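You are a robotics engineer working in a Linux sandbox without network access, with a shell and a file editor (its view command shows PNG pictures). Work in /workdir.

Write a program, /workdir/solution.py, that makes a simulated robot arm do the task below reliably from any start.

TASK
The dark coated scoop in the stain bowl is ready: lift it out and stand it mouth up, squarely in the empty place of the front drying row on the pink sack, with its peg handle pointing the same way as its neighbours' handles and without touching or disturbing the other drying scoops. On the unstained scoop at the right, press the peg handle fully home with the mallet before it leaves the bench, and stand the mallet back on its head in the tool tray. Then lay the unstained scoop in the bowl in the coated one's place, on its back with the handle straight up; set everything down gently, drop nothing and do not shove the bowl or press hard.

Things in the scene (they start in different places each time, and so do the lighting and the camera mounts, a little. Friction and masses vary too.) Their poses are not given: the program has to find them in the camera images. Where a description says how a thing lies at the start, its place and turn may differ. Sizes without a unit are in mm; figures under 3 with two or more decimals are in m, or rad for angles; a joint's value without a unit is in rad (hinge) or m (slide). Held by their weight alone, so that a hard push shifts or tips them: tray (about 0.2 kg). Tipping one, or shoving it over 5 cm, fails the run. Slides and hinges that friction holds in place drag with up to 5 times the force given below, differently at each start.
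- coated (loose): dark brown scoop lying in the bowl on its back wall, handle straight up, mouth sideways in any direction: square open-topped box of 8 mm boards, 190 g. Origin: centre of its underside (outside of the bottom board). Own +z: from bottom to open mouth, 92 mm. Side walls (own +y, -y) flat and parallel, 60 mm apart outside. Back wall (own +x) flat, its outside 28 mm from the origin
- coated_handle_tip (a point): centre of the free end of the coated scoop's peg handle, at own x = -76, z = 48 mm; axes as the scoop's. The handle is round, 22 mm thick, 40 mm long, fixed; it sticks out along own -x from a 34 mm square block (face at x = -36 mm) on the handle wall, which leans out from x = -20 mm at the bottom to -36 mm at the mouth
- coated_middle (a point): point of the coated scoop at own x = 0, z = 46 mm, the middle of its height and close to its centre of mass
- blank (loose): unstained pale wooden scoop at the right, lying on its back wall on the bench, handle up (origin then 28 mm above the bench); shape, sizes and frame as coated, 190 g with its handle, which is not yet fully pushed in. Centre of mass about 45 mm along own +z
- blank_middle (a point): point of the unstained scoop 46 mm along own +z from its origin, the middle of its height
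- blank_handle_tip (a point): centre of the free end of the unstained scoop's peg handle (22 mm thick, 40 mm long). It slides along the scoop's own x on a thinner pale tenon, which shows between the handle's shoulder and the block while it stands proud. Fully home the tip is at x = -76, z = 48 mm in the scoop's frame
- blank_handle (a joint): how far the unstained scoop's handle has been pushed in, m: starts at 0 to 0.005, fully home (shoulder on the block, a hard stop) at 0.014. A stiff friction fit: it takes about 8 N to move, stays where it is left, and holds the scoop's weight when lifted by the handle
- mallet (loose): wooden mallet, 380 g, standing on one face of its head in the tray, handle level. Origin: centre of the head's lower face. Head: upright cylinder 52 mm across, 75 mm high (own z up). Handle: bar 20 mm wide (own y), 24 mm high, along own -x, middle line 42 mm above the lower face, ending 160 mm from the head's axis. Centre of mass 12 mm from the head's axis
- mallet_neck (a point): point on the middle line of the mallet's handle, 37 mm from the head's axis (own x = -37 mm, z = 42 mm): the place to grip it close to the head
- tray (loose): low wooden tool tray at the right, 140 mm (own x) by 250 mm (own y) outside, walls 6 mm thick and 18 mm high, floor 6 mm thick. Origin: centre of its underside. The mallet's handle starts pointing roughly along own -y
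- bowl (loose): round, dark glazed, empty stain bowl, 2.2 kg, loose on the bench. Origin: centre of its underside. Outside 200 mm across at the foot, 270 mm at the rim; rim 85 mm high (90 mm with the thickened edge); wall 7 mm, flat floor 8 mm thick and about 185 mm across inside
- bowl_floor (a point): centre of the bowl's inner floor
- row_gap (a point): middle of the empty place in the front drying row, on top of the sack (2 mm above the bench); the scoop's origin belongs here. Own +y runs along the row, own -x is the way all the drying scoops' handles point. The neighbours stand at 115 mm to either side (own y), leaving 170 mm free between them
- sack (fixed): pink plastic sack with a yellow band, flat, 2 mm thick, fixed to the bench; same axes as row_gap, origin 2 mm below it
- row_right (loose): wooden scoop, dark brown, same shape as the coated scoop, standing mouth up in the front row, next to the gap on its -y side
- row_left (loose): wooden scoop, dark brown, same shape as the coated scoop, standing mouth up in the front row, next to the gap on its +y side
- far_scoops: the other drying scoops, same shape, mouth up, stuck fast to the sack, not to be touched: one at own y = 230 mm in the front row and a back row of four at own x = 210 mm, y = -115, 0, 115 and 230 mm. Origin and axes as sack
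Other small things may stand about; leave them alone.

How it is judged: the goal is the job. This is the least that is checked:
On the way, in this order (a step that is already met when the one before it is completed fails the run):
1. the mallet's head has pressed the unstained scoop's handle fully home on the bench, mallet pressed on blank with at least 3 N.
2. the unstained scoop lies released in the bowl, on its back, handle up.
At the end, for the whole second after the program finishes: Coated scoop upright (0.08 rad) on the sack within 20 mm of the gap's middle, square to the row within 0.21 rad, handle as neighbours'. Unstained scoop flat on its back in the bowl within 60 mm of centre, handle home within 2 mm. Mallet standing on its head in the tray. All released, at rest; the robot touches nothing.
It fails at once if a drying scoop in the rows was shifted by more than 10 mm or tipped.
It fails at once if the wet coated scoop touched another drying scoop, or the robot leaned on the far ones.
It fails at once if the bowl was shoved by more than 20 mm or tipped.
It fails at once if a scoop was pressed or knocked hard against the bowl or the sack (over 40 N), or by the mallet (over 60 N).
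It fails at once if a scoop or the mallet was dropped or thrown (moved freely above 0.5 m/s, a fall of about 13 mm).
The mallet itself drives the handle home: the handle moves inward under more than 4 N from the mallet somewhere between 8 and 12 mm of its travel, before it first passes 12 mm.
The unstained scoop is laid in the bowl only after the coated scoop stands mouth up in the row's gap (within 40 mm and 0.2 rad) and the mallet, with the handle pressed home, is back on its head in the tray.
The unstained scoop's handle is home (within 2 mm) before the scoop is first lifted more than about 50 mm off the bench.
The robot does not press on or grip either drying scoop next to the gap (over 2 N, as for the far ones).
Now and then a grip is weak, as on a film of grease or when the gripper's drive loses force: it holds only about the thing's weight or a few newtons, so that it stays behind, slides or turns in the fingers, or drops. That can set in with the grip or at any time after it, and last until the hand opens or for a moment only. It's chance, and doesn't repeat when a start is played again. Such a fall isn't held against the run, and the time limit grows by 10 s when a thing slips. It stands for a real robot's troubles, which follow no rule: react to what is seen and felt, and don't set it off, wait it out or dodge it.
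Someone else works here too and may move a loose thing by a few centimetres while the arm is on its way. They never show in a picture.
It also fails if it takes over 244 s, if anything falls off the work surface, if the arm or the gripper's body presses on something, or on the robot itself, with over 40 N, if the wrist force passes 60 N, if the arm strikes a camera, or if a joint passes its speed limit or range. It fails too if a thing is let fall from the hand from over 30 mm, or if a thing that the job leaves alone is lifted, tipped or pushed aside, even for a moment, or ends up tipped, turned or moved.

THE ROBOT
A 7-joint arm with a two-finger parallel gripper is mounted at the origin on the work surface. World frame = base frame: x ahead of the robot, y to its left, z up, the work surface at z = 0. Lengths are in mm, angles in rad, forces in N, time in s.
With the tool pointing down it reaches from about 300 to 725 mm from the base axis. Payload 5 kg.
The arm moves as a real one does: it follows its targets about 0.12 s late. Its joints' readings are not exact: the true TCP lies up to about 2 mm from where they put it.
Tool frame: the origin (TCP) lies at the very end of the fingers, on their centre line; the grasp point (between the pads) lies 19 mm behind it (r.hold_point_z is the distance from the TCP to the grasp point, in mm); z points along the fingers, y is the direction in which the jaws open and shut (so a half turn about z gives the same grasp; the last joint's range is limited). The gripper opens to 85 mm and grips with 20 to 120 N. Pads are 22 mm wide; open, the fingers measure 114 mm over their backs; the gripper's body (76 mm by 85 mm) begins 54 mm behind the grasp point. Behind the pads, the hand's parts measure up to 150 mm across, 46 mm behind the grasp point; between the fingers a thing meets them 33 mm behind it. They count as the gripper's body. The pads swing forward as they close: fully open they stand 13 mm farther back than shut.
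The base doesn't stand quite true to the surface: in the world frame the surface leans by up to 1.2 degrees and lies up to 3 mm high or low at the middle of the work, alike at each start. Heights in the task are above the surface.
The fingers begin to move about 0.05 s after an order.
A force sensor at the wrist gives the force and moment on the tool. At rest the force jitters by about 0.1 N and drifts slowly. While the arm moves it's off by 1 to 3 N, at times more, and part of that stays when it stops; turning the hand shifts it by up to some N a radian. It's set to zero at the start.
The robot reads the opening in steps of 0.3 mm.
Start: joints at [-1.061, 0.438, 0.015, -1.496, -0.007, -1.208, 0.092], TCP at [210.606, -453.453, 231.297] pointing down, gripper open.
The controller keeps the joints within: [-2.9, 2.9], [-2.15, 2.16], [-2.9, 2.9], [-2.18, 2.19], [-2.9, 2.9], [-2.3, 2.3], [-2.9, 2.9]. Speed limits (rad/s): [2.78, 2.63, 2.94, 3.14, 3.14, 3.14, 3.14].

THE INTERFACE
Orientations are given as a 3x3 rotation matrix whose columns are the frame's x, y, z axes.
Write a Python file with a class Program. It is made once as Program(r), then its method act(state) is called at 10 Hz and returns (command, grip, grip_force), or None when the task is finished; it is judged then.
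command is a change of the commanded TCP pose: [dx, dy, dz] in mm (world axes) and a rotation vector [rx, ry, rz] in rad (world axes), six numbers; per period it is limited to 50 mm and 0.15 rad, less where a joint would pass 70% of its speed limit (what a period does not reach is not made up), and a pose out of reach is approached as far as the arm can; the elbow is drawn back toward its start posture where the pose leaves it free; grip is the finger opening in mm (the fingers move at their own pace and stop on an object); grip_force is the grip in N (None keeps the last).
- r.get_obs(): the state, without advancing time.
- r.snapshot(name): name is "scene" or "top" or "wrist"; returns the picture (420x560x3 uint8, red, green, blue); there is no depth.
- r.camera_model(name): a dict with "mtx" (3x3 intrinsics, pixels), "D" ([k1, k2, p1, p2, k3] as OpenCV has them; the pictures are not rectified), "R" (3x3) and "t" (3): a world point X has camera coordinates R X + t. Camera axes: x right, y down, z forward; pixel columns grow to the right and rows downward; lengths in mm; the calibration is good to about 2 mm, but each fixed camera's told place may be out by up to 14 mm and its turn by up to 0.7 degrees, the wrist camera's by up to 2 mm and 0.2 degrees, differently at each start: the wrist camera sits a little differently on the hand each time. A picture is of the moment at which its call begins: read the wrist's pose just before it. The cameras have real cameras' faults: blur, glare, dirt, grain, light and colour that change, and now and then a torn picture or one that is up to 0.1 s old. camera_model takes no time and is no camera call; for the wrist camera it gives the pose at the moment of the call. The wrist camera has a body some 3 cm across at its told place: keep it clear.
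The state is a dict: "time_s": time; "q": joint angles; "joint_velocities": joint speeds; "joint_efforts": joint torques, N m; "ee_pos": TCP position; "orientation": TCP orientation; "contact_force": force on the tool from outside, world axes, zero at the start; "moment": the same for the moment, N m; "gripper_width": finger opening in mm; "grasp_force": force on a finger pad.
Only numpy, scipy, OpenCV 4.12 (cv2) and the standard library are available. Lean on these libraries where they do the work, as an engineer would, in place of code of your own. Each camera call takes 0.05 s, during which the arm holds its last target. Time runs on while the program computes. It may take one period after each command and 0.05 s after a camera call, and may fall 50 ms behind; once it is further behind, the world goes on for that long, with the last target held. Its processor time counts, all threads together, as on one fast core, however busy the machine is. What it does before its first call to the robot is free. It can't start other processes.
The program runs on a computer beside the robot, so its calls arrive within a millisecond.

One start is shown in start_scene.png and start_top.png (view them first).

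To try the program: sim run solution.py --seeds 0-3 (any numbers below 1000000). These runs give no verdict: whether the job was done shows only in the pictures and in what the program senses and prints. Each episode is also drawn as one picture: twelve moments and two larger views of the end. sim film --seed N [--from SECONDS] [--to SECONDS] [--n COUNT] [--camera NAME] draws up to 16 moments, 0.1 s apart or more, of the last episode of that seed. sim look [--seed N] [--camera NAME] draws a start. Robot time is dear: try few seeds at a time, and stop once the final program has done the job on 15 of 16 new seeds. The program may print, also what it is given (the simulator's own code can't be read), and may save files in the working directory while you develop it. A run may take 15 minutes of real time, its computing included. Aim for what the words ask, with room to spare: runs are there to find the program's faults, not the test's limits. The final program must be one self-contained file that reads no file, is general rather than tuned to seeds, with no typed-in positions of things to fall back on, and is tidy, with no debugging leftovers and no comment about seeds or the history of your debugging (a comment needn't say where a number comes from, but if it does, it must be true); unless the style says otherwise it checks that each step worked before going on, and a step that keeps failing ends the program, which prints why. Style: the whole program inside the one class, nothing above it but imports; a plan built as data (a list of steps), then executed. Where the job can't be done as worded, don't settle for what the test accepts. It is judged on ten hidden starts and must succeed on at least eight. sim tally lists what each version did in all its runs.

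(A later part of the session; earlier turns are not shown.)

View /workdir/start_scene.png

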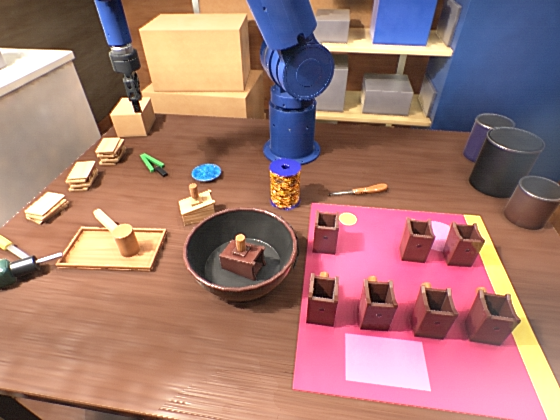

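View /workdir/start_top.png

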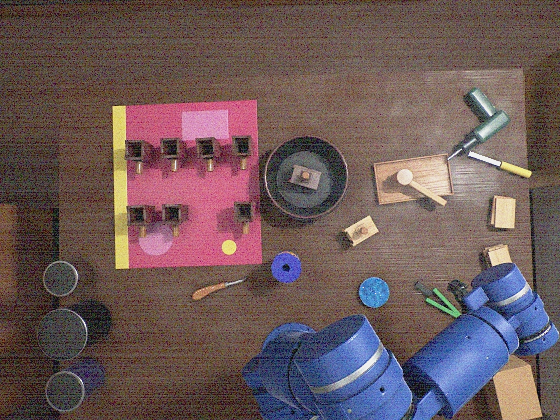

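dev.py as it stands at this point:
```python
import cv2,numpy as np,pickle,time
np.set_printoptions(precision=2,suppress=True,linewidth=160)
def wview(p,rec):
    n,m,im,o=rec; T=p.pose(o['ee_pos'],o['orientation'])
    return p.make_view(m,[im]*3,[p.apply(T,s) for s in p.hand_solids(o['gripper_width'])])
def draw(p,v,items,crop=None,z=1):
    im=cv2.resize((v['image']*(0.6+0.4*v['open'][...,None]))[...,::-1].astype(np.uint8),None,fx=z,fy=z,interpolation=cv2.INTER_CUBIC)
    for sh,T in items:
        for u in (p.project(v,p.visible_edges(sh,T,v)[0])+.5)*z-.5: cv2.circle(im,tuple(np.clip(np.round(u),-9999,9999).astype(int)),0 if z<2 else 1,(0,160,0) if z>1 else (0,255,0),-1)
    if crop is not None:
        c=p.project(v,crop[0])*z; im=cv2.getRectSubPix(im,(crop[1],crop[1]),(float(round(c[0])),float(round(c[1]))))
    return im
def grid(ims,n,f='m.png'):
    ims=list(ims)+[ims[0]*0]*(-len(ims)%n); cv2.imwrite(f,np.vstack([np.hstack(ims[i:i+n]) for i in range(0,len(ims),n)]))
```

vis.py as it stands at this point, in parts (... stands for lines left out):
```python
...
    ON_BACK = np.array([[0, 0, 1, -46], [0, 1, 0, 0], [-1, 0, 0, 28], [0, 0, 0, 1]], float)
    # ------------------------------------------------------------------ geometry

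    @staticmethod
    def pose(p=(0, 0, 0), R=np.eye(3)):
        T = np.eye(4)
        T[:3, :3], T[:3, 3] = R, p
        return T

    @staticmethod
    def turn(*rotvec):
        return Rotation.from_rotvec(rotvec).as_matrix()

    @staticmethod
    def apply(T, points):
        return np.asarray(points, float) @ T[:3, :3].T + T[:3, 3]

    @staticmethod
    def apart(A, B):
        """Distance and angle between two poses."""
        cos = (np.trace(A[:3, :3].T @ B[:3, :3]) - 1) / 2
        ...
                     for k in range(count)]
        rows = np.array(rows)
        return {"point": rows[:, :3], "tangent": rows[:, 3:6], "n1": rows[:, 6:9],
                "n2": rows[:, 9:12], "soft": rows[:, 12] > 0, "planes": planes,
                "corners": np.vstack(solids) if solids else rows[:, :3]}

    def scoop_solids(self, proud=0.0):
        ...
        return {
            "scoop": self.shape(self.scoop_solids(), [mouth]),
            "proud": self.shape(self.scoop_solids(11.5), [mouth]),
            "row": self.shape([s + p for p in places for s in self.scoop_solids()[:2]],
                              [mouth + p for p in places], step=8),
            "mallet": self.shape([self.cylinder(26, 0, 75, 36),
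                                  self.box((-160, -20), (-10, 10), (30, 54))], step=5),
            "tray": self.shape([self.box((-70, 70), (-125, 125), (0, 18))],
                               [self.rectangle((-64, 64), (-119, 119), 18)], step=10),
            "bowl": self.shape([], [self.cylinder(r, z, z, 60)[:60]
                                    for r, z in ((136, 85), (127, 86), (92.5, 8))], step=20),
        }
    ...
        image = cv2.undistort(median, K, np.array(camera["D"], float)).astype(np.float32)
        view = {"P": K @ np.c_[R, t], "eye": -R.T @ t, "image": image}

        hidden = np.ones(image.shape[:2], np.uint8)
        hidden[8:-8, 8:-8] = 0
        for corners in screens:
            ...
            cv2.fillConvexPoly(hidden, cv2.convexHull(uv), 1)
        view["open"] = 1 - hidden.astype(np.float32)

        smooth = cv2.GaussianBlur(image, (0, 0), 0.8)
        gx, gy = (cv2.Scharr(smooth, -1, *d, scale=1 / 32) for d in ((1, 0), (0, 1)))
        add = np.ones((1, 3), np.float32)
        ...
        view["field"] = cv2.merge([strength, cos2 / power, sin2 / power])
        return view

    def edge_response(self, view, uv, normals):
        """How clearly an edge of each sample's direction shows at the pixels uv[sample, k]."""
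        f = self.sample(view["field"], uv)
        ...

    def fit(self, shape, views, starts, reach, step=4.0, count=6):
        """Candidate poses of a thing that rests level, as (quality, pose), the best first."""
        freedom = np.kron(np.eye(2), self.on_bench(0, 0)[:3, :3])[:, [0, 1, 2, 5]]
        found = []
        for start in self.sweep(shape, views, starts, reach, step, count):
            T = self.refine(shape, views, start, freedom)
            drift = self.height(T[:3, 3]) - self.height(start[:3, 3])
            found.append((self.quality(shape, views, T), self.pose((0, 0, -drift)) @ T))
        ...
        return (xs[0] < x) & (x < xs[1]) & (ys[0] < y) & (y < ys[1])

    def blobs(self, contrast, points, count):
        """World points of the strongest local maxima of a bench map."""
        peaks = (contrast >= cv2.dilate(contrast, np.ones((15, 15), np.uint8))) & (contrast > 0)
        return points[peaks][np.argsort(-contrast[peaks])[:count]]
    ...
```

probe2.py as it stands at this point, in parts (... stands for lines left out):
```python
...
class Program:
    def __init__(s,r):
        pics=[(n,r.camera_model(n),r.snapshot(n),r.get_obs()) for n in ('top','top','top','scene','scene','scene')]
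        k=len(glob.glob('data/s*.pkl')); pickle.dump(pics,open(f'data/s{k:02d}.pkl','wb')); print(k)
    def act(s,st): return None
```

```bash
cd /workdir; cat > head.txt <<'E'
import cv2
import numpy as np
from scipy.spatial import ConvexHull
from scipy.spatial.transform import Rotation


class Program:
    """Swap the coated scoop in the stain bowl for the unstained one, its handle pressed home.

    The top camera gives an overview; edge models fitted to wrist pictures give the exact poses.
    A small planner chooses grasps and routes against a height map and a model of the arm, and
    regrasps where one grasp cannot do. Every touch-down is by feel. Lengths are in mm.
    Poses are 4x4 matrices. The motions are generators that yield one command per period.
    """

    class Setback(Exception):
        """A step did not work out; it is tried again from what is seen then."""

E
cat > consts.txt <<'E'
    TRIES = 5
    PERIOD = 0.1

    # The bench in the robot's frame, z = a + b x + c y, measured by touching it.
    BENCH = np.array([11.4, -0.0171, -0.0022])
    # The arm's joint axes and the links after them, fitted to its readings.
    SHOULDER = np.array([0, 0, 330.98])
    AXES = np.array([(0, 0, 1), (0, 1, 0), (0, 0, 1), (0, -1, 0), (0, 0, 1), (0, -1, 0), (0, 0, 1)])
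    LINKS = np.array([(0, 99.8, 0), (0, 0, 420.14), (0, -82.68, 0), (0, 0, 340.72),
                      (0, -59.84, 0), (0, 0, 358.79), (0, 0, 0)])
    POSTURE_PULL = np.array([0, 1, 1, 1, 0.5, 1, 0]) * 0.055
    # Planned motions stay inside these, clear of the stops and of a straight elbow or wrist.
    JOINT_LOW = np.array([-2.6, -0.5, -2.6, -2.1, -2.6, -2.2, -2.75])
    JOINT_HIGH = np.array([2.6, 1.6, 2.6, -0.15, 2.6, -0.15, 2.75])

    # The drying scoops in the frame of the gap, and the heights of what things stand on.
    ROW_PLACES = [(0, -115), (0, 115), (0, 230), (210, -115), (210, 0), (210, 115), (210, 230)]
    FLOORS = {"row": 2, "tray": 6, "bowl": 8}
    DESTINATION = {"coated": "row", "mallet": "tray", "blank": "bowl"}
    GRIP_FORCE = {"coated": 70, "mallet": 115, "blank": 70}
    # Own directions that can point down when a scoop lies still.
    BACK, BOTTOM = (1, 0, 0), (0, 0, -1)
    SCOOP_RESTS = [BACK, BOTTOM, (0, 1, 0), (0, -1, 0), (0, 0, 1), (-37, 0, -56), (-38, 0, 40)]
    PEG_HOME, PEG_TRAVEL = 104, 14          # the tip's height when home, and its longest way there
    GOOD_FIT, POOR_FIT = 0.33, 0.22

    def __init__(self, r):
        self.r = r
        self.state = r.get_obs()
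        self.home = np.array(self.state["q"])
        self.target = self.tool()           # the commanded pose
        self.opening, self.squeeze = 85.0, 20.0
        self.shapes = self.build_shapes()
        self.grasps = self.build_grasps()
        self.at = {}                        # the believed pose of each thing
        self.lost = set()                   # things that may lie any way up
        self.blank_places = []              # further places where the unstained scoop may be
        self.held = None                    # name, pose in the tool frame and width of the grip
        self.pressed = False
        self.plan = [
            ("survey the bench", self.survey, ()),
            ("stand the coated scoop in the gap", self.bring, ("coated",)),
            ("press the handle home", self.press_handle, ()),
            ("stand the mallet in the tray", self.bring, ("mallet",)),
            ("lay the unstained scoop in the bowl", self.bring, ("blank",)),
        ]
        self.commands = self.execute()

    def act(self, state):
        self.state = state
        return next(self.commands, None)

    def execute(self):
        for title, step, arguments in self.plan:
            for _ in range(self.TRIES):
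                try:
                    yield from self.free_hand_if_unsure()
                    yield from step(*arguments)
                    self.report(f"done: {title}")
                    break
                except self.Setback as why:
                    self.report(f"setback ({title}): {why}")
            else:
                self.report(f"giving up: could not {title} in {self.TRIES} tries")
                return

    def report(self, text):
        print(f"{self.state['time_s']:6.1f} s  {text}")

E
cat > task.txt <<'E'
    # ------------------------------------------------------------------ steps

    def survey(self):
        """Find everything roughly from above, then the row exactly with the wrist camera."""
        self.overview(self.take_view("top"))
        x, y, _ = self.apply(self.at["row"], (50, 0, 0))
        yield from self.view_from(self.on_bench(x, y, 50)[:3, 3], 210, 0, self.yaw(self.at["row"]))
        if self.update_site("row", self.take_view(), 50) < self.POOR_FIT:
            raise self.Setback("the drying rows are not where the overview put them")

    def bring(self, name):
        """Put a thing in its place, in as many grasps as it takes, and see that it is there."""
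        for _ in range(4):
            if self.held is None:
                yield from self.look(name)
                if self.in_place(name):
                    return
                grasp, goal = self.choose_transfer(name)
                yield from self.pick(name, grasp)
            else:
                goal = None
            yield from self.place(name, goal)
        raise self.Setback(f"the {name} is still not in its place")

    def press_handle(self):
        """Take the mallet and press the peg down with its head until the peg stops."""
        if self.held is None:
            yield from self.look("blank")
            if self.tilt(self.at["blank"], self.BACK) > 0.1:
                raise self.Setback("the unstained scoop does not lie on its back")
            yield from self.look("mallet")
            grasp, _ = self.choose_grasp("mallet", self.over_peg(), self.joints(), self.target)
            if grasp is None:
                raise self.Setback("no way to take the mallet to the peg")
            yield from self.pick("mallet", grasp)

        # The peg is checked from just beside it, where the head does not hide the scoop.
        for _ in range(3):
            hover = yield from self.carry(self.over_peg(), aside=50)
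            view = self.take_view()
            if not self.check_hold(view) and self.track("blank", view) < 8:
                break
        else:
            raise self.Setback("the mallet or the unstained scoop keeps moving")
        goal = min(self.over_peg(), key=lambda T: self.apart(T, hover)[1])
        yield from self.move(goal @ np.linalg.inv(self.held["pose"]), 80)
        yield from self.press()

        yield from self.move(self.pose((0, 0, 30)) @ self.target, 60)
        yield from self.move(self.target @ self.pose((-60, 0, 0)), 100)
        if self.peg_stands_proud(self.take_view()):
            raise self.Setback("the handle still stands proud")
        self.pressed = True
        self.at["blank"] = self.grounded("blank", self.at["blank"])

    def over_peg(self):
        """Poses of the mallet with its head centred a little above the unstained scoop's peg."""
        x, y, _ = self.apply(self.at["blank"], (-76, 0, 48))
        yaws = self.yaw(self.at["tray"]) + np.pi / 2 + np.array([0, 0.4, -0.4])
        return self.spun(x, y, self.PEG_HOME + self.PEG_TRAVEL + 10, yaws=yaws)

    def press(self):
        """Push through the peg's friction until the force rises at the hard stop."""
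        yield from self.move(self.pose((0, 0, -4)) @ self.target, 15, guard=6)
        zero = yield from self.touch_down(22)
        face = lambda: self.height((self.tool() @ self.held["pose"])[:3, 3])
        start, drag = face(), 0.0
        while face() > self.PEG_HOME - 6:
            force, travel = self.force()[2] - zero, start - face()
            if travel < 7:
                drag = max(drag, force)
            if force > 47 or (travel >= 7 and force > drag + 10):
                break
            yield from self.tick(self.pose((0, 0, -0.3 if travel < 7 and force < 35 else -0.13))
                                 @ self.target)
        end = face()
        self.report(f"pressed {start - end:.1f} mm against {drag:.0f} N, "
                    f"stopped at {self.force()[2] - zero:.0f} N, {end:.1f} mm above the bench")
        yield from self.move(self.pose((0, 0, 4)) @ self.target, 20)
        if abs(end - self.PEG_HOME) > 5:
            raise self.Setback("the mallet did not stop at the height of a seated handle")

    def in_place(self, name):
        T, site = self.at[name], self.at[self.DESTINATION[name]]
        x, y, _ = self.apply(np.linalg.inv(site), self.centre(name))
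        if name == "coated":
            distance, angle = self.apart(T, site)
            return distance < 14 and angle < 0.15 and self.tilt(T, self.BOTTOM) < 0.05
        if name == "mallet":
            return abs(x) < 36 and abs(y) < 90 and self.tilt(T, self.BOTTOM) < 0.05
        return np.hypot(x, y) < 35 and self.tilt(T, self.BACK) < 0.05

    def goals(self, name):
        """The poses in which a thing may be left."""
        site = self.at[self.DESTINATION[name]]
        if name == "coated":
            return [site]
        if name == "mallet":
            return [site @ self.pose((x, 40, self.FLOORS["tray"]), self.turn(0, 0, np.pi / 2 + a))
                    for x in (0, -15) for a in (0, 0.3, -0.3)]
        return self.spun(*site[:2, 3], self.FLOORS["bowl"], self.resting(name, self.BACK),
                         np.arange(24) * np.pi / 12)

    def regrasp_poses(self, name):
        """Poses in which a scoop can be put down to take it anew: in the bowl or where it is."""
        if name == "mallet":
            return []
        bowl, here = self.at["bowl"][:2, 3], self.centre(name)[:2]
        places = [bowl] + [here] * int(np.linalg.norm(here - bowl) > 200)
        poses = [T for x, y in places for down in (self.BOTTOM, self.BACK)
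                 for T in self.spun(x, y, self.floor(x, y), self.resting(name, down),
                                    np.arange(12) * np.pi / 6)]
        terrain, points = self.terrain(name, 12), self.model(name)["point"]
        return [T for T in poses if self.clearance(terrain, self.apply(T, points)) > -4]

    # ------------------------------------------------------------------ picking and placing

    def pick(self, name, grasp):
        """Close in on a grasp, looking again on the way, then grip and lift a little."""
        self.opening, self.squeeze = grasp["opening"], 20.0
        ahead = lambda gap: self.at[name] @ grasp["pose"] @ self.pose((0, 0, -gap))
        yield from self.travel([ahead(75)])
        for gap in (35, 0):
            if self.track(name, self.take_view()) > 10:
                yield from self.move(self.target @ self.pose((0, 0, -40)), 100)
                raise self.Setback(f"the {name} has been moved")
            yield from self.move(ahead(gap + 30), 60, guard=8, settle=False)
            yield from self.move(ahead(gap), 35, guard=8)

        yield from self.set_fingers(0, 20)
        if abs(self.state["gripper_width"] - grasp["width"]) > 5:
            yield from self.let_go(grasp["opening"])
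            self.lost.add(name)
            raise self.Setback(f"the fingers missed the {name}")
        self.squeeze = self.GRIP_FORCE[name]
        yield from self.wait(0.3)
        self.held = {"name": name, "pose": np.linalg.inv(grasp["pose"]), "sure": True,
                     "width": self.state["gripper_width"]}
        yield from self.move(self.pose(self.way_out(name)) @ self.target, 40)
        if self.check_hold(self.take_view()):
            yield from self.put_down_here()
            raise self.Setback(f"the {name} slipped as it was lifted")

    def way_out(self, name):
        """The first lift: upward, and outward if the thing lies under the bowl's rim."""
        offsets = self.apply(self.at[name], self.model(name)["corners"]) - self.at["bowl"][:3, 3]
        outward = np.r_[offsets.mean(0)[:2], 0]
        distance = np.linalg.norm(outward)
        under = 144 - np.linalg.norm(offsets[:, :2], axis=1).min() if distance > 135 else 0
        return outward * max(under, 0) / max(distance, 1) + (0, 0, 14)

    def place(self, name, goal):
        """Carry the held thing to `goal`, or to its destination, and set it down there."""
        site = self.DESTINATION[name]
        for _ in range(4):
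            final = goal is None or any(self.apart(goal, T)[0] < 1 for T in self.goals(name))
            choices = [self.goals(name)] if final else [[goal]]
            goal = yield from self.carry(*choices, self.regrasp_poses(name), above=20)
            view = self.take_view()
            slipped = self.check_hold(view)
            before = self.at[site]
            if final and site != "row":
                self.update_site(site, view, 45, keep=True)
            if self.apart(before, self.at[site])[0] > 12:
                goal = None
            elif not slipped:
                break
        else:
            yield from self.put_down_here()
            raise self.Setback(f"the {name} keeps slipping in the fingers")
        yield from self.put_down_here()

    def put_down_here(self):
        """Lower the held thing until it rests, and let go."""
        name = self.held["name"]
        corners = self.apply(self.target @ self.held["pose"], self.model(name)["point"])
        room = self.clearance(self.terrain(name, 0), corners)
        if room > 30:
            yield from self.move(self.pose((0, 0, 22 - room)) @ self.target, 40, guard=5)
            room = 22
        yield from self.touch_down(max(room, 0) + 14, quick=room - 6)
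        self.at[name] = self.grounded(name, self.tool() @ self.held["pose"])
        opening, self.held = self.held["width"] + 22, None
        yield from self.let_go(opening)

    def let_go(self, opening):
        yield from self.set_fingers(min(opening, 85), 20)
        yield from self.move(self.target @ self.pose((0, 0, -65)), 110, settle=False)

    def free_hand_if_unsure(self):
        """After a grip has given way: whatever still hangs in the fingers is lowered by feel."""
        if self.held is None or self.held["sure"]:
            return
        yield from self.wait(0.8)
        held, self.held = self.held, None
        self.lost.add(held["name"])
        if self.state["gripper_width"] > 5:
            self.squeeze = self.GRIP_FORCE[held["name"]]
            room = self.clearance(self.terrain(held["name"], 0),
                                  self.apply(self.target, self.hand_points(held["width"])))
            yield from self.touch_down(room - 3, quick=room, must=False)
            yield from self.let_go(85)
        else:
            yield from self.move(self.pose((0, 0, 50)) @ self.target, 100, settle=False)
        self.opening = 85.0

    # ------------------------------------------------------------------ looking

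    def take_view(self, camera="wrist", without=()):
        """A still picture. The hand, what it holds and the solids `without` are masked out."""
        self.state = self.r.get_obs()
        model, tool = self.r.camera_model(camera), self.tool()
        frames = [self.r.snapshot(camera) for _ in range(3)]
        hand = [self.apply(tool, s) for s in self.hand_solids(self.state["gripper_width"])]
        view = self.make_view(model, frames, list(without) + (hand if camera == "wrist" else []))
        view["tool"] = tool
        return view

    def past_load(self, view):
        """The same view with the held thing masked out as well."""
        if self.held is None:
            return view
        T = view["tool"] @ self.held["pose"]
        solids = [self.apply(T, s) for s in self.model(self.held["name"])["solids"]]
        clear = view["open"] * cv2.erode(self.uncovered(view, solids), np.ones((9, 9), np.uint8))
        field = view["field"].copy()
        field[..., 0] *= clear
        return {"P": view["P"], "eye": view["eye"], "open": clear, "field": field,
                "image": view["image"]}

    def view_from(self, point, distance, lean, yaw=None):
        """Bring the hand `distance` from a point, leaning sideways by `lean`, and face it."""
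        bearing, radius = np.arctan2(point[1], point[0]), np.hypot(*point[:2])
        poses = []
        for inward in np.clip((radius - 580) / 500, -0.3, 0.35) + np.array([0, 0.2, -0.2]):
            R = self.turn(0, 0, bearing) @ self.turn(lean, 0, 0) @ self.turn(0, -inward, 0)
            R = R @ self.turn(0, 0, 0 if yaw is None else yaw - bearing) @ np.diag([1, -1, -1])
            poses.append(self.pose(point - distance * R[:, 2], R))
        self.opening = 85.0
        yield from self.travel(poses)

    def look(self, name):
        """Find a thing with the wrist camera, from further sides while its pose is in doubt."""
        shape, views, found = self.model(name), [], []
        for lean in (0.3, -0.4, 0.0):
            lost = name in self.lost
            yield from self.view_from(self.centre(name), 170 if lost else 125, lean)
            views.append(self.take_view(without=self.other_scoops(name) if lost else ()))
            if len(views) == 1:
                for site in {"coated": ["bowl"], "mallet": ["tray"], "blank": []}[name]:
                    self.update_site(site, views[0], 60, keep=name in self.lost)
            seen = self.search(name, views[-1:], lost) + [T for _, T in found[:4]]
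            found = sorted((self.settle_pose(name, views, T, lost) for T in seen),
                           key=lambda f: -f[0])
            quality, best = found[0]
            rival = max([q for q, T in found if self.apart(T, best)[1] > 0.5], default=0)
            if quality > self.POOR_FIT:
                self.at[name] = best
            if quality > self.GOOD_FIT and quality > rival + 0.05 and len(views) > lost:
                break
            if quality < self.GOOD_FIT and len(views) == 2:
                self.lost.add(name)
        if quality < self.POOR_FIT + 0.04:
            if name == "blank" and not self.pressed and self.blank_places:
                self.at[name] = self.blank_places.pop(0)
                self.lost.discard(name)
            raise self.Setback(f"the {name} is not to be seen")
        self.lost.discard(name)

    def search(self, name, views, lost):
        """Candidate poses near the believed place: any way round, and any way up if it is lost."""
        x, y, _ = self.centre(name)
        rests = [self.BOTTOM] if name == "mallet" else self.SCOOP_RESTS
        if not lost:
            rests = [min(rests, key=lambda down: self.tilt(self.at[name], down))]
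        reach, step, count = (120, 6, 3) if lost else (68, 4, 6)
        return [T for down in rests for T in self.sweep(
            self.model(name), views, self.spun(x, y, self.floor(x, y), self.resting(name, down)),
            reach, step, count)]

    def settle_pose(self, name, views, T, may_lean=False):
        """Refine a resting pose; a thing that has fallen may also lean against something."""
        shape = self.model(name)
        level = self.refine(shape, views, self.grounded(name, T), self.level_freedom())
        quality = self.quality(shape, views, level)
        if may_lean:
            free = self.refine(shape, views, level, np.eye(6))
            free_quality = self.quality(shape, views, free)
            if free_quality > quality + 0.05 and self.apart(free, level)[1] > 0.1:
                return free_quality - 0.03, free
        return quality, self.grounded(name, level)

    def track(self, name, view):
        """Update a thing's pose from one more view; returns how far it has moved."""
        shape, views, old = self.model(name), [self.past_load(view)], self.at[name]
        centre = self.centre(name)
        starts = [self.pose(centre, self.turn(0, 0, a)) @ self.pose(-centre) @ old
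                  for a in np.arange(-0.6, 0.61, 0.15)]
        stay = self.refine(shape, views, old, self.level_freedom())
        quality = self.quality(shape, views, stay)
        other_quality, other = self.fit(shape, views, starts, 56, count=3)[0]
        if other_quality > max(quality + 0.06, self.POOR_FIT):
            self.at[name] = other
        elif quality > self.POOR_FIT and self.apart(stay, old)[0] < 8:
            self.at[name] = self.pose((0, 0, self.height(old[:3, 3]) - self.height(stay[:3, 3]))) @ stay
        return np.linalg.norm(self.centre(name) - centre) + 30 * self.apart(old, self.at[name])[1]

    def update_site(self, name, view, reach, keep=False):
        """Fit the bowl, the tray or the row anew; with `keep`, only a clear move is believed."""
        shape, views, old = self.shapes[name], [self.past_load(view)], self.at[name]
        spread = {"bowl": [0], "tray": np.arange(-0.3, 0.31, 0.05), "row": np.arange(-0.08, 0.09, 0.02)}
        starts = [old @ self.pose(R=self.turn(0, 0, a)) for a in spread[name]]
        quality, T = self.fit(shape, views, starts, reach, count=3)[0]
        stay = self.quality(shape, views, self.refine(shape, views, old, self.level_freedom()))
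        if quality > (max(stay + 0.1, self.GOOD_FIT) if keep else self.POOR_FIT):
            self.at[name] = T
        return quality

    def check_hold(self, view):
        """Has the held thing slid or turned between the pads? If so, its new pose is kept."""
        name, tool = self.held["name"], view["tool"]
        shape, old = self.model(name), tool @ self.held["pose"]
        freedom = np.kron(np.eye(2), tool[:3, :3])[:, [0, 1, 2, 4]]
        grip = self.pose((0, 0, -self.r.hold_point_z))
        starts = [tool @ grip @ self.pose(R=self.turn(0, a, 0)) @ np.linalg.inv(grip)
                  @ self.held["pose"] for a in np.arange(-1.5, 1.51, 0.1)]
        nearby = self.sweep(shape, [view], starts, 27, 3, 4, tool[:3, [0, 2]])
        poses = [self.refine(shape, [view], T, freedom) for T in [old] + nearby]
        scores = [self.quality(shape, [view], T) for T in poses]
        scores[0] += 0.08
        T = poses[np.argmax(scores)]
        middle = self.middle(name)
        shift = np.linalg.norm(self.apply(T, middle) - self.apply(old, middle))
        angle = self.apart(T, old)[1]
        if max(scores) < self.GOOD_FIT or (shift < 7 and angle < 0.08):
            return False
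        self.report(f"the {name} has slipped by {shift:.0f} mm and {angle:.2f} rad")
        self.held["pose"] = np.linalg.inv(tool) @ T
        return True

    def peg_stands_proud(self, view):
        views = [self.past_load(view)]
        scores = [self.fit(self.shapes[key], views, [self.at["blank"]], 12, 3, 2)[0][0]
                  for key in ("scoop", "half proud", "proud")]
        return max(scores[1:]) > scores[0] + 0.03

    def overview(self, view):
        """Rough poses of everything from the top camera's picture."""
        shapes, views, at = self.shapes, [view], self.at
        colours, points = self.bench_map(view, 55)
        red, green, blue = cv2.split(np.log(colours + 10))
        blur = lambda image, mm: cv2.GaussianBlur(image, (0, 0), mm / 4)
        radius = np.linalg.norm(points[..., :2], axis=-1)
        reachable = (radius > 280) & (radius < 780)

        dark = (blur(red, 160) - blur(red, 70)) * reachable
        at["bowl"] = max((self.fit(shapes["bowl"], views, [self.on_bench(x, y)], 90, 5, 3)[0]
                          for x, y, _ in self.blobs(dark, points, 4)), key=lambda f: f[0])[1]
        at["coated"] = at["bowl"] @ self.pose((0, 0, self.FLOORS["bowl"])) @ self.resting("coated", self.BACK)

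        pink = blur(np.clip(np.minimum(red - green, 2 * (blue - green)), 0, 0.3), 110)
        x, y, _ = points.reshape(-1, 3)[pink.argmax()]
        middle = self.pose(-np.r_[np.mean(self.ROW_PLACES, axis=0), 0])
        starts = self.spun(x, y, self.FLOORS["row"], middle, np.arange(-0.6, 0.6, 0.04))
        at["row"] = self.fit(shapes["row"], views, starts, 230, 6, 4)[0][1]

        right = reachable & (points[..., 1] < at["bowl"][1, 3])
        x, y, _ = points[right].mean(0)
        starts = self.spun(x, y, 0, yaws=np.arange(-0.8, 0.8, 0.06))
        at["tray"] = self.fit(shapes["tray"], views, starts, 330, 6, 6)[0][1]
        starts = self.spun(*at["tray"][:2, 3], self.FLOORS["tray"],
                           yaws=self.yaw(at["tray"]) + np.pi / 2 + np.arange(-1, 1, 0.1))
        at["mallet"] = self.fit(shapes["mallet"], views, starts, 90, 4, 4)[0][1]

        x, y, _ = np.moveaxis(self.apply(np.linalg.inv(at["tray"]), points), -1, 0)
        free = (right & (radius < 670) & ((abs(x) > 80) | (abs(y) > 135))
                & (np.linalg.norm(points - at["bowl"][:3, 3], axis=-1) > 155))
        light = (red + green) / 2
        pale = (blur(light, 18) - blur(light, 55)) * free
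        rest = self.resting("blank", self.BACK)
        blanks = [self.fit(shapes["proud"], views, self.spun(x, y, 0, rest), 30, 5, 3)[0]
                  for x, y, _ in self.blobs(pale, points, 5)]
        paleness = lambda T: pale.flat[np.linalg.norm(
            points - self.apply(T, self.middle("blank")), axis=-1).argmin()]
        blanks.sort(key=lambda f: -f[0] * np.sqrt(np.clip(paleness(f[1]), 0.01, 0.2)))
        if not blanks:
            raise self.Setback("no pale scoop in the overview")
        at["blank"], *self.blank_places = [T for _, T in blanks]

    def bench_map(self, view, height):
        """The picture as seen on a plane above the bench, with each 4 mm cell's world point."""
        x, y = np.meshgrid(np.arange(150, 900, 4.0), np.arange(-750, 750, 4.0), indexing="ij")
        points = np.dstack([x, y, self.BENCH[0] + self.BENCH[1] * x + self.BENCH[2] * y + height])
        return self.sample(view["image"], self.project(view, points)), points

    @staticmethod
    def blobs(contrast, points, count):
        """World points of the strongest local maxima of a bench map."""
        peaks = (contrast >= cv2.dilate(contrast, np.ones((15, 15), np.uint8))) & (contrast > 0)
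        return points[peaks][np.argsort(-contrast[peaks])[:count]]

    # ------------------------------------------------------------------ the things

    def model(self, name):
        scoop = "proud" if name == "blank" and not self.pressed else "scoop"
        return self.shapes["mallet" if name == "mallet" else scoop]

    @staticmethod
    def middle(name):
        return np.array([0, 0, 38.0 if name == "mallet" else 46.0])

    def centre(self, name):
        return self.apply(self.at[name], self.middle(name))

    def resting(self, name, down):
        """A thing's pose with its own direction `down` downward and its middle over the origin."""
        R = Rotation.align_vectors([(0, 0, -1)], [down])[0].as_matrix()
        x, y, _ = R @ self.middle(name)
        return self.pose((-x, -y, -(self.model(name)["corners"] @ R[2]).min()), R)

    def spun(self, x, y, height, rest=np.eye(4), yaws=np.arange(36) * np.pi / 18):
        return [self.on_bench(x, y, height, yaw) @ rest for yaw in yaws]

    def floor(self, x, y):
        """Height above the bench of what a thing at (x, y) rests on."""
        local = lambda site: self.apply(np.linalg.inv(self.at[site]), (x, y, 0))[:2]
        if np.linalg.norm(local("bowl")) < 125:
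            return self.FLOORS["bowl"]
        if np.all(abs(local("tray")) < (64, 119)):
            return self.FLOORS["tray"]
        return self.FLOORS["row"] if np.all(abs(local("row")) < 170) else 0

    def grounded(self, name, T):
        """The pose raised or lowered until the thing rests on the floor beneath it."""
        lowest = self.height(self.apply(T, self.model(name)["corners"])).min()
        return self.pose((0, 0, self.floor(*self.apply(T, self.middle(name))[:2]) - lowest)) @ T

    def other_scoops(self, name):
        others = [(self.at["row"], self.shapes["row"])]
        others += [(self.at[n], self.model(n)) for n in ("coated", "blank") if n != name]
        return [self.apply(T, s) for T, shape in others for s in shape["solids"]]

    def build_grasps(self):
        """Tool poses in each thing's frame, each in both of its half turns."""
        def grasp(point, approach, jaws, width, opening, cost):
            z, y = np.array(approach, float), np.array(jaws, float)
            tcp = np.array(point) + self.r.hold_point_z * z
            return [{"pose": self.pose(tcp, np.c_[np.cross(s * y, z), s * y, z]),
                     "width": width, "opening": opening, "cost": cost} for s in (1, -1)]

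        walls, peg, head = [], [], []
        for (x, z), angles in {(-19, 73): (30, 35, 40, 45, 50, 60), (-5, 71): (75, 90, 105),
                               (11, 73): (120, 135, 150), (6, 46): (165, 180, 195),
                               (10, 20): (210, 225, 240), (2, 22): (255, 270, 285),
                               (-8, 19): (300, 315, 325)}.items():
            for a in np.radians(angles):
                walls += grasp((x, 0, z), (np.cos(a), 0, -np.sin(a)), (0, 1, 0), 60, 85, 0.2)
        for a in np.arange(8) * np.pi / 4:
            side, jaws = np.array([0, np.sin(a), np.cos(a)]), (0, np.cos(a), -np.sin(a))
            if a < np.pi:
                peg += grasp((-59, 0, 48), (1, 0, 0), jaws, 22, 60, 0)
            peg += grasp((-62, 0, 48), (side + (1, 0, 0)) / np.sqrt(2), jaws, 22, 50, 1.5)
        for a in (0, 0.35, -0.35):
            for g in grasp((0, 0, 51), (0, 0, -1), (-np.sin(a), np.cos(a), 0), 52, 85, abs(a)):
                g["cost"] += g["pose"][0, 0] < 0        # the handle would block the camera's view
                head.append(g)
        return {"coated": walls + peg, "blank": walls + peg, "mallet": head}

    # ------------------------------------------------------------------ planning

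    def terrain(self, without, spread):
        """Height map of all things but one, widened by `spread`, in cells of 3 mm."""
        x, y = np.ogrid[-300:1020:3, -900:900:3]
        heights = np.where(x * x + y * y < 335 ** 2, 130, 0).astype(np.float32)    # round the base
        bowl = np.hypot(x - self.at["bowl"][0, 3], y - self.at["bowl"][1, 3])
        heights[bowl < 138] = np.interp(bowl[bowl < 138], (92, 126), (8, 90))
        solids = [self.apply(self.at["row"], s) for s in self.shapes["row"]["solids"]]
        solids += [self.apply(self.at["tray"], s) for s in self.shapes["tray parts"]]
        for name in self.DESTINATION.keys() - {without}:
            solids += [self.apply(self.at[name], s) for s in self.model(name)["solids"]]
        for corners in solids:
            cells = np.round((corners[:, 1::-1] + (900, 300)) / 3).astype(np.int32)
            layer = np.zeros_like(heights)
            cv2.fillConvexPoly(layer, cv2.convexHull(cells), float(self.height(corners).max()))
            np.maximum(heights, layer, out=heights)
        size = 2 * round(spread / 3) + 1
        return cv2.dilate(heights, cv2.getStructuringElement(cv2.MORPH_ELLIPSE, (size, size)))

    def clearance(self, terrain, points):
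        """The least height of the points above the terrain."""
        cells = np.round((points[:, :2] + (300, 900)) / 3).astype(int)
        rows, cols = np.clip(cells, 0, np.array(terrain.shape) - 1).T
        return (self.height(points) - terrain[rows, cols]).min()

    def hand_points(self, opening):
        """Points over the fingers, the hand, the camera and the wrist, in the tool frame."""
        span, half = np.linspace, opening / 2
        parts = [self.box(span(-38, 38, 5), span(-43, 43, 5), span(-73, -200, 8)),
                 self.box(span(38, 96, 5), span(-14, 30, 4), span(-122, -164, 3)),
                 self.box(span(-55, 55, 3), span(-55, 55, 3), span(-230, -360, 4))]
        for side in (-1, 1):
            parts.append(self.box((-11, 0, 11), side * span(half, half + 15, 3), span(0, -45, 5)))
            parts.append(self.box((-20, 0, 20), side * span(20, half + 24, 4), (-52,)))
            parts.append(self.box((-20, 0, 20), side * span(20, 75, 5), (-65, -85)))
        return np.vstack(parts)

    def hand_fits(self, T, points, terrain):
        """A quick test of a tool pose: its lean, the wrist's reach and the room for the hand."""
        reach = np.linalg.norm(T[:3, 3] - self.LINKS[5, 2] * T[:3, 2] - self.SHOULDER)
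        return (T[2, 2] < -0.45 and 350 < reach < 757
                and self.clearance(terrain, self.apply(T, points)) > 5)

    def choose_transfer(self, name):
        """A grasp and a pose to carry the thing to: its goal, or else a stop on the way there."""
        goals, q = self.goals(name), self.joints()
        grasp, goal = self.choose_grasp(name, goals, q, self.target)
        if grasp is None:
            terrain, start = self.terrain(name, 6), self.at[name]
            onward = []
            for T in self.regrasp_poses(name):
                pairs = self.grasp_pairs(name, T, goals, terrain, self.target)
                if pairs:
                    onward.append((pairs[0][0], T))
            grasp, goal = self.choose_grasp(name, [T for _, T in onward], q, self.target,
                                            [cost for cost, _ in onward])
        if grasp is None:
            self.lost.add(name)
            raise self.Setback(f"no way to take the {name} as it lies")
        return grasp, goal

    def grasp_pairs(self, name, start, goals, terrain, tool, surcharges=None):
        """(cost, grasp, goal) for all grasps that have room at both ends, the cheapest first."""
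        pairs = []
        for grasp in self.grasps[name]:
            take = start @ grasp["pose"]
            if take[2, 2] > -0.45 or all(goal[2] @ grasp["pose"][:, 2] > -0.45 for goal in goals):
                continue
            points = self.hand_points(grasp["opening"])
            if not self.hand_fits(take, points, terrain):
                continue
            for goal, surcharge in zip(goals, surcharges or [0] * len(goals)):
                leave = goal @ grasp["pose"]
                if self.hand_fits(leave, points, terrain):
                    distance, angle = self.apart(take, leave)
                    cost = (grasp["cost"] + surcharge + 2 * (2 + take[2, 2] + leave[2, 2])
                            + 0.2 * self.apart(tool, take)[1] + 0.25 * angle + distance / 500)
                    pairs.append((cost, grasp, goal))
        return sorted(pairs, key=lambda pair: pair[0])

    def choose_grasp(self, name, goals, q, tool, surcharges=None):
        """The cheapest grasp and goal whose motions the arm can make."""
        start = self.at[name]
        pairs = self.grasp_pairs(name, start, goals, self.terrain(name, 6), tool, surcharges)
        reached = {}
        for _, grasp, goal in pairs[:60]:
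            take = start @ grasp["pose"]
            if id(grasp) not in reached:
                ahead = take @ self.pose((0, 0, -75))
                route = self.route(q, tool, ahead, spare=0.1)
                joints = route and self.predict(route[-1][1][-1], self.line(ahead, take), 0.1)
                reached[id(grasp)] = joints[-1] if joints else None
            load = {"name": name, "pose": np.linalg.inv(grasp["pose"]), "width": grasp["width"]}
            if reached[id(grasp)] is not None and self.route(
                    reached[id(grasp)], take, goal @ grasp["pose"], load, spare=0.1):
                return grasp, goal
        return None, None

    def route(self, q, start, end, load=None, spare=0.0):
        """Legs (poses, joints) that rise, cross low over the terrain and come down, or None."""
        points, pivot, vias = self.hand_points(85), np.zeros(3), []
        if load:
            name = load["name"]
            points = np.vstack([self.hand_points(load["width"]),
                                self.apply(load["pose"], self.model(name)["point"][::3])])
            pivot = self.apply(load["pose"], self.middle(name))
            vias = self.round_the_row(self.apply(start, pivot), self.apply(end, pivot))
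        terrain = self.terrain(load and load["name"], 15)
        for turns in (0, 1):
            poses = self.line(start, end, pivot, vias, turns)
            needed = np.array([20 - self.clearance(terrain, self.apply(T, points)) for T in poses])
            apart = abs(np.subtract.outer(range(len(poses)), range(len(poses))))
            lifts = np.maximum((needed - 12 * np.maximum(apart - 1, 0)).max(1), 0)
            poses = [self.pose((0, 0, lift)) @ T for T, lift in zip(poses, lifts)]
            legs, joints = [], [q]
            for leg in (self.line(start, poses[0]), poses, self.line(poses[-1], end)):
                joints = joints and self.predict(joints[-1], leg, spare)
                legs.append((leg, joints))
            if joints:
                return legs
        return None

    def round_the_row(self, start, end):
        """Waypoints that lead into the gap from the front, so nothing can fall on a neighbour."""
        row = self.at["row"]
        a, b = self.apply(np.linalg.inv(row), [start, end])
        if np.linalg.norm(b[:2]) > 30 or abs(a[1]) < 45:
            return []
        side = np.sign(a[1])
        corners = [(-125, 170 * side)] * int(abs(a[1]) > 190) + [(-115, 50 * side), (-65, 0)]
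        return [self.apply(row, (x, y, b[2])) for x, y in corners]

    def line(self, start, end, pivot=np.zeros(3), vias=(), turns=0):
        """Closely spaced poses: the tool point `pivot` runs straight from waypoint to waypoint
        while the tool's axis swings over and the tool twists about it, the short or long way."""
        swing = Rotation.align_vectors([end[:3, 2]], [start[:3, 2]])[0]
        rest = (swing.as_matrix() @ start[:3, :3]).T @ end[:3, :3]
        twist = np.arctan2(rest[1, 0], rest[0, 0])
        twist -= turns * np.copysign(2 * np.pi, twist)
        stops = np.array([self.apply(start, pivot), *vias, self.apply(end, pivot)])
        way = np.r_[0, np.cumsum(np.linalg.norm(np.diff(stops, axis=0), axis=1) + 1e-6)]
        share = np.linspace(0, 1, 2 + int(max(way[-1] / 20, (swing.magnitude() + abs(twist)) / 0.12)))
        places = np.column_stack([np.interp(share * way[-1], way, c) for c in stops.T])
        turned = (Rotation.from_rotvec(np.outer(share, swing.as_rotvec())).as_matrix() @ start[:3, :3]
                  @ Rotation.from_rotvec(np.outer(share, (0, 0, twist))).as_matrix())
        return [self.pose(p - R @ pivot, R) for p, R in zip(places, turned)]

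    def kinematics(self, q):
        """The tool's pose and the Jacobian, whose linear part is in metres."""
        p, R, origins, axes = self.SHOULDER, np.eye(3), [], []
        steps = Rotation.from_rotvec(self.AXES * q[:, None]).as_matrix()
        for step, axis, link in zip(steps, self.AXES, self.LINKS):
            origins.append(p)
            axes.append(R @ axis)
            R = R @ step
            p = p + R @ link
        axes = np.array(axes)
        return self.pose(p, R * (-1, -1, 1)), np.c_[np.cross(axes, p - origins) / 1000, axes].T

    def predict(self, q, poses, spare=0.0):
        """The joint angles the controller would take along the poses, or None if it cannot."""
        low = np.minimum(self.JOINT_LOW + spare * (self.POSTURE_PULL == 0), q - 0.03)
        high = np.maximum(self.JOINT_HIGH - spare * (self.POSTURE_PULL == 0), q + 0.03)
        path = []
        for T in poses:
            before = q
            for pull in (1.5, 0, 0, 0):
                now, J = self.kinematics(q)
                error = np.r_[(T[:3, 3] - now[:3, 3]) / 1000,
                              cv2.Rodrigues(T[:3, :3] @ now[:3, :3].T)[0].ravel()]
                if not pull and abs(error).max() < 0.002:
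                    break
                drift = pull * self.POSTURE_PULL * (self.home - q)
                q = q + drift + J.T @ np.linalg.solve(J @ J.T + 1e-5 * np.eye(6), error - J @ drift)
            else:
                return None
            if np.any(q < low) or np.any(q > high) or abs(q - before).max() > 0.45:
                return None
            path.append(q)
        return path

    # ------------------------------------------------------------------ moving

    def tool(self):
        return self.pose(self.state["ee_pos"], self.state["orientation"])

    def joints(self):
        return np.array(self.state["q"])

    def force(self):
        return np.array(self.state["contact_force"])

    def tick(self, target):
        """Command one period, and notice if the fingers close on what they held."""
        step = np.r_[target[:3, 3] - self.target[:3, 3],
                     Rotation.from_matrix(target[:3, :3] @ self.target[:3, :3].T).as_rotvec()]
        self.target = target
        yield step, self.opening, self.squeeze
        held = self.held
        if held and held["sure"]:
            self.at[held["name"]] = self.tool() @ held["pose"]
            if self.state["gripper_width"] < held["width"] - 6:
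                held["sure"] = False
                self.at[held["name"]] = self.grounded(held["name"], self.at[held["name"]])
                raise self.Setback(f"the {held['name']} slipped out of the fingers")

    def wait(self, seconds):
        for _ in range(round(seconds / self.PERIOD)):
            yield from self.tick(self.target)

    def set_fingers(self, opening, force):
        """Open or close, and wait until the fingers have stopped."""
        self.opening, self.squeeze = opening, force
        yield from self.wait(0.2)
        for _ in range(25):
            width = self.state["gripper_width"]
            yield from self.wait(self.PERIOD)
            if abs(self.state["gripper_width"] - width) < 0.4:
                break

    def follow(self, poses, speed, joints=None, guard=20):
        """Run through the poses with smooth ends; back off if the force changes by `guard`."""
        times = [max(d / speed, a / min(1.1, speed / 150), 1e-4)
                 for d, a in map(self.apart, poses, poses[1:])]
        if joints:
            times = np.maximum(times, abs(np.diff(joints, axis=0)).max(1) / 1.3)
        times = np.r_[0, np.cumsum(times)]
        if times[-1] < 0.005:
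            return
        cruise = int(np.ceil(times[-1] / self.PERIOD))
        progress = np.cumsum(np.convolve(np.ones(cruise), np.ones(4 if speed > 70 else 2)))
        zero = self.force()
        for index in np.interp(progress / progress[-1] * times[-1], times, range(len(poses))):
            k = min(int(index), len(poses) - 2)
            A, B, u = poses[k], poses[k + 1], index - k
            turn = u * Rotation.from_matrix(B[:3, :3] @ A[:3, :3].T).as_rotvec()
            yield from self.tick(self.pose(A[:3, 3] + u * (B[:3, 3] - A[:3, 3]),
                                           self.turn(*turn) @ A[:3, :3]))
            push = self.force() - zero
            if np.linalg.norm(push) > guard and push @ (B[:3, 3] - A[:3, 3]) < 0:
                back = (A[:3, 3] - B[:3, 3]) / np.linalg.norm(A[:3, 3] - B[:3, 3])
                yield from self.tick(self.pose(4 * back) @ self.tool())
                yield from self.wait(0.3)
                raise self.Setback("the hand met something on its way")

    def come_to_rest(self):
        """Wait for the arm to catch up, and make up for any step the controller fell short of."""
        for k in range(8):
            yield from self.wait(self.PERIOD)
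            if k >= 1 and abs(np.array(self.state["joint_velocities"])).max() < 0.012:
                break
        distance, angle = self.apart(self.tool(), self.target)
        if distance > 5 or angle > 0.03:
            wanted, self.target = self.target, self.tool()
            yield from self.follow(self.line(self.target, wanted), 50)
            yield from self.wait(0.4)

    def move(self, end, speed, guard=20, settle=True):
        yield from self.follow(self.line(self.target, end), speed, guard=guard)
        if settle:
            yield from self.come_to_rest()

    def run_route(self, ends):
        """Go to the first of the tool poses `ends` that has a route; returns its index."""
        for index, end in enumerate(ends[:30]):
            legs = self.route(self.joints(), self.target, end, self.held)
            if legs:
                speeds = (130, 170, 70) if self.held else (200, 300, 150)
                for (poses, joints), speed in zip(legs, speeds):
                    yield from self.follow(poses, speed, joints)
                yield from self.come_to_rest()
                return index
        return None

    def travel(self, ends):
        if (yield from self.run_route(ends)) is None:
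            raise self.Setback("the arm has no way there")

    def carry(self, *choices, above=0, aside=0):
        """Carry the held thing to hover by a pose from the first usable list; returns that pose."""
        name, grasp = self.held["name"], np.linalg.inv(self.held["pose"])
        terrain, points = self.terrain(name, 6), self.hand_points(self.held["width"] + 22)
        for goals in choices:
            goals = [T for T in goals if self.hand_fits(T @ grasp, points, terrain)]
            goals.sort(key=lambda T: np.dot(self.apart(T @ grasp, self.target), (0.003, 1)))
            index = yield from self.run_route(
                [self.pose((0, 0, above)) @ T @ grasp @ self.pose((-aside, 0, 0)) for T in goals])
            if index is not None:
                return goals[index]
        yield from self.put_down_here()
        self.lost.add(name)
        raise self.Setback(f"the {name} cannot be carried there as it is held")

    def touch_down(self, limit, quick=0.0, must=True):
        """Creep down until something bears the load; returns the vertical force before that."""
        top, readings = self.target[2, 3], [self.force()[2]]
        zero = readings[0]
        while self.force()[2] - zero < 3.5:
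            depth = top - self.target[2, 3]
            if depth > limit:
                if must:
                    raise self.Setback("nothing was felt where the floor should be")
                return zero
            step = 0.9 if depth < quick else 0.3
            yield from self.tick(self.pose((0, 0, -step)) @ self.target)
            readings.append(self.force()[2])
            zero = np.median(readings[-25:-3] or readings[:1])
        for _ in range(3):
            relief = np.clip((self.force()[2] - zero - 2) / 40, -0.1, 1.0)
            yield from self.tick(self.pose((0, 0, relief)) @ self.target)
        return zero

E
python3 - <<'E'
s=open('vision.txt').read()
s=s.replace('''    @staticmethod
    def box(''','''    @staticmethod
    def yaw(T):
        return np.arctan2(T[1, 0], T[0, 0])

    def tilt(self, T, down):
        """Angle between a thing's own direction `down` and straight into the bench."""
        cos = -self.on_bench(0, 0)[:3, 2] @ T[:3, :3] @ down / np.linalg.norm(down)
        return np.arccos(np.clip(cos, -1, 1))

    @staticmethod
    def box(''',1)
s=s.replace('''"planes": planes,
''','''"planes": planes, "solids": solids,
''')
s=s.replace('''            "row": self''','''            "half proud": self.shape(self.scoop_solids(5.5), [mouth]),
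            "row": self''')
s=s.replace('''            "bowl": self.shape(''','''            "tray parts": [self.box((-70, 70), (-125, 125), (6,))]
            + [self.box((64 * s, 70 * s), (-125, 125), (18,)) for s in (-1, 1)]
            + [self.box((-70, 70), (119 * s, 125 * s), (18,)) for s in (-1, 1)],
            "bowl": self.shape(''')
a=s.index("        hidden = np.ones(image"); b=s.index("        smooth = cv2.Gauss")
s=s[:a]+'        view["open"] = self.uncovered(view, screens)\n\n'+s[b:]
s=s.replace('''    def edge_response(''','''    def uncovered(self, view, solids):
        """1 for the pixels that are off the border and not covered by any of the solids."""
        mask = np.zeros(view["image"].shape[:2], np.float32)
        mask[8:-8, 8:-8] = 1
        for corners in solids:
            uv = np.clip(self.project(view, corners), -5000, 5000).astype(np.int32)
            cv2.fillConvexPoly(mask, cv2.convexHull(uv), 0)
        return mask

    def edge_response(''')
s=s.replace('''        freedom = np.kron(np.eye(2), self.on_bench(0, 0)[:3, :3])[:, [0, 1, 2, 5]]
''','').replace("self.refine(shape, views, start, freedom)","self.refine(shape, views, start, self.level_freedom())")
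s=s.replace('''    def fit(''','''    def level_freedom(self):
        """The twists that keep a thing level: three shifts and the turn about the vertical."""
        return np.kron(np.eye(2), self.on_bench(0, 0)[:3, :3])[:, [0, 1, 2, 5]]

    def fit(''')
open('vision.txt','w').write(s)
E
cat head.txt consts.txt task.txt vision.txt > solution.py
cat > t4.py <<'E'
from dev import *; from solution import Program
import sys
class R:
    hold_point_z=18.7
    def __init__(s,d): s.d=d
    def get_obs(s): return s.d[0][3]
ims=[]; ATS=[]
for k in range(20):
    d=pickle.load(open(f'data/s{k:02d}.pkl','rb')); p=Program(R(d)); S=p.shapes; t=time.time()
    v=p.make_view(d[0][1],[q[2] for q in d[:3]]); p.overview(v); ATS.append(p.at)
    print(k,round(time.time()-t,1),[round(p.quality(S['proud'],[v],T),2) for T in [p.at['blank']]+p.blank_places])
    ims.append(draw(p,v,[(S['mallet'],p.at['mallet']),(S['proud'],p.at['blank'])])[60:300,250:550])
grid(ims,5); pickle.dump(ATS,open('data/ats.pkl','wb'))
E
OMP_NUM_THREADS=1 python3 t4.py
```

View /workdir/m.png

```text
0 1.2 [0.53, 0.29, 0.2, 0.19, 0.19]
1 1.7 [0.42, 0.15, 0.25, 0.21, 0.18]
2 1.4 [0.53, 0.27, 0.19, 0.13, 0.13]
3 1.2 [0.49, 0.21, 0.31, 0.15, 0.21]
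4 1.2 [0.51, 0.26, 0.22, 0.26, 0.24]
5 1.1 [0.45, 0.2, 0.21, 0.25, 0.17]
6 1.4 [0.46, 0.29, 0.17, 0.17, 0.15]
7 1.1 [0.49, 0.3, 0.24, 0.15, 0.24]
8 1.1 [0.4, 0.22, 0.21, 0.22, 0.19]
9 1.1 [0.43, 0.21, 0.28, 0.25, 0.22]
10 1.2 [0.52, 0.27, 0.24, 0.21, 0.18]
11 1.2 [0.45, 0.3, 0.24, 0.24, 0.22]
12 1.1 [0.46, 0.25, 0.21, 0.26, 0.25]
13 1.1 [0.48, 0.2, 0.29, 0.27, 0.21]
14 1.1 [0.5, 0.32, 0.19, 0.19, 0.18]
15 1.1 [0.42, 0.27, 0.28, 0.17, 0.2]
16 1.2 [0.45, 0.23, 0.22, 0.19, 0.24]
17 1.2 [0.45, 0.29, 0.19, 0.15, 0.26]
18 1.2 [0.45, 0.25, 0.2, 0.27, 0.23]
19 1.1 [0.5, 0.5, 0.26, 0.27, 0.17]
```

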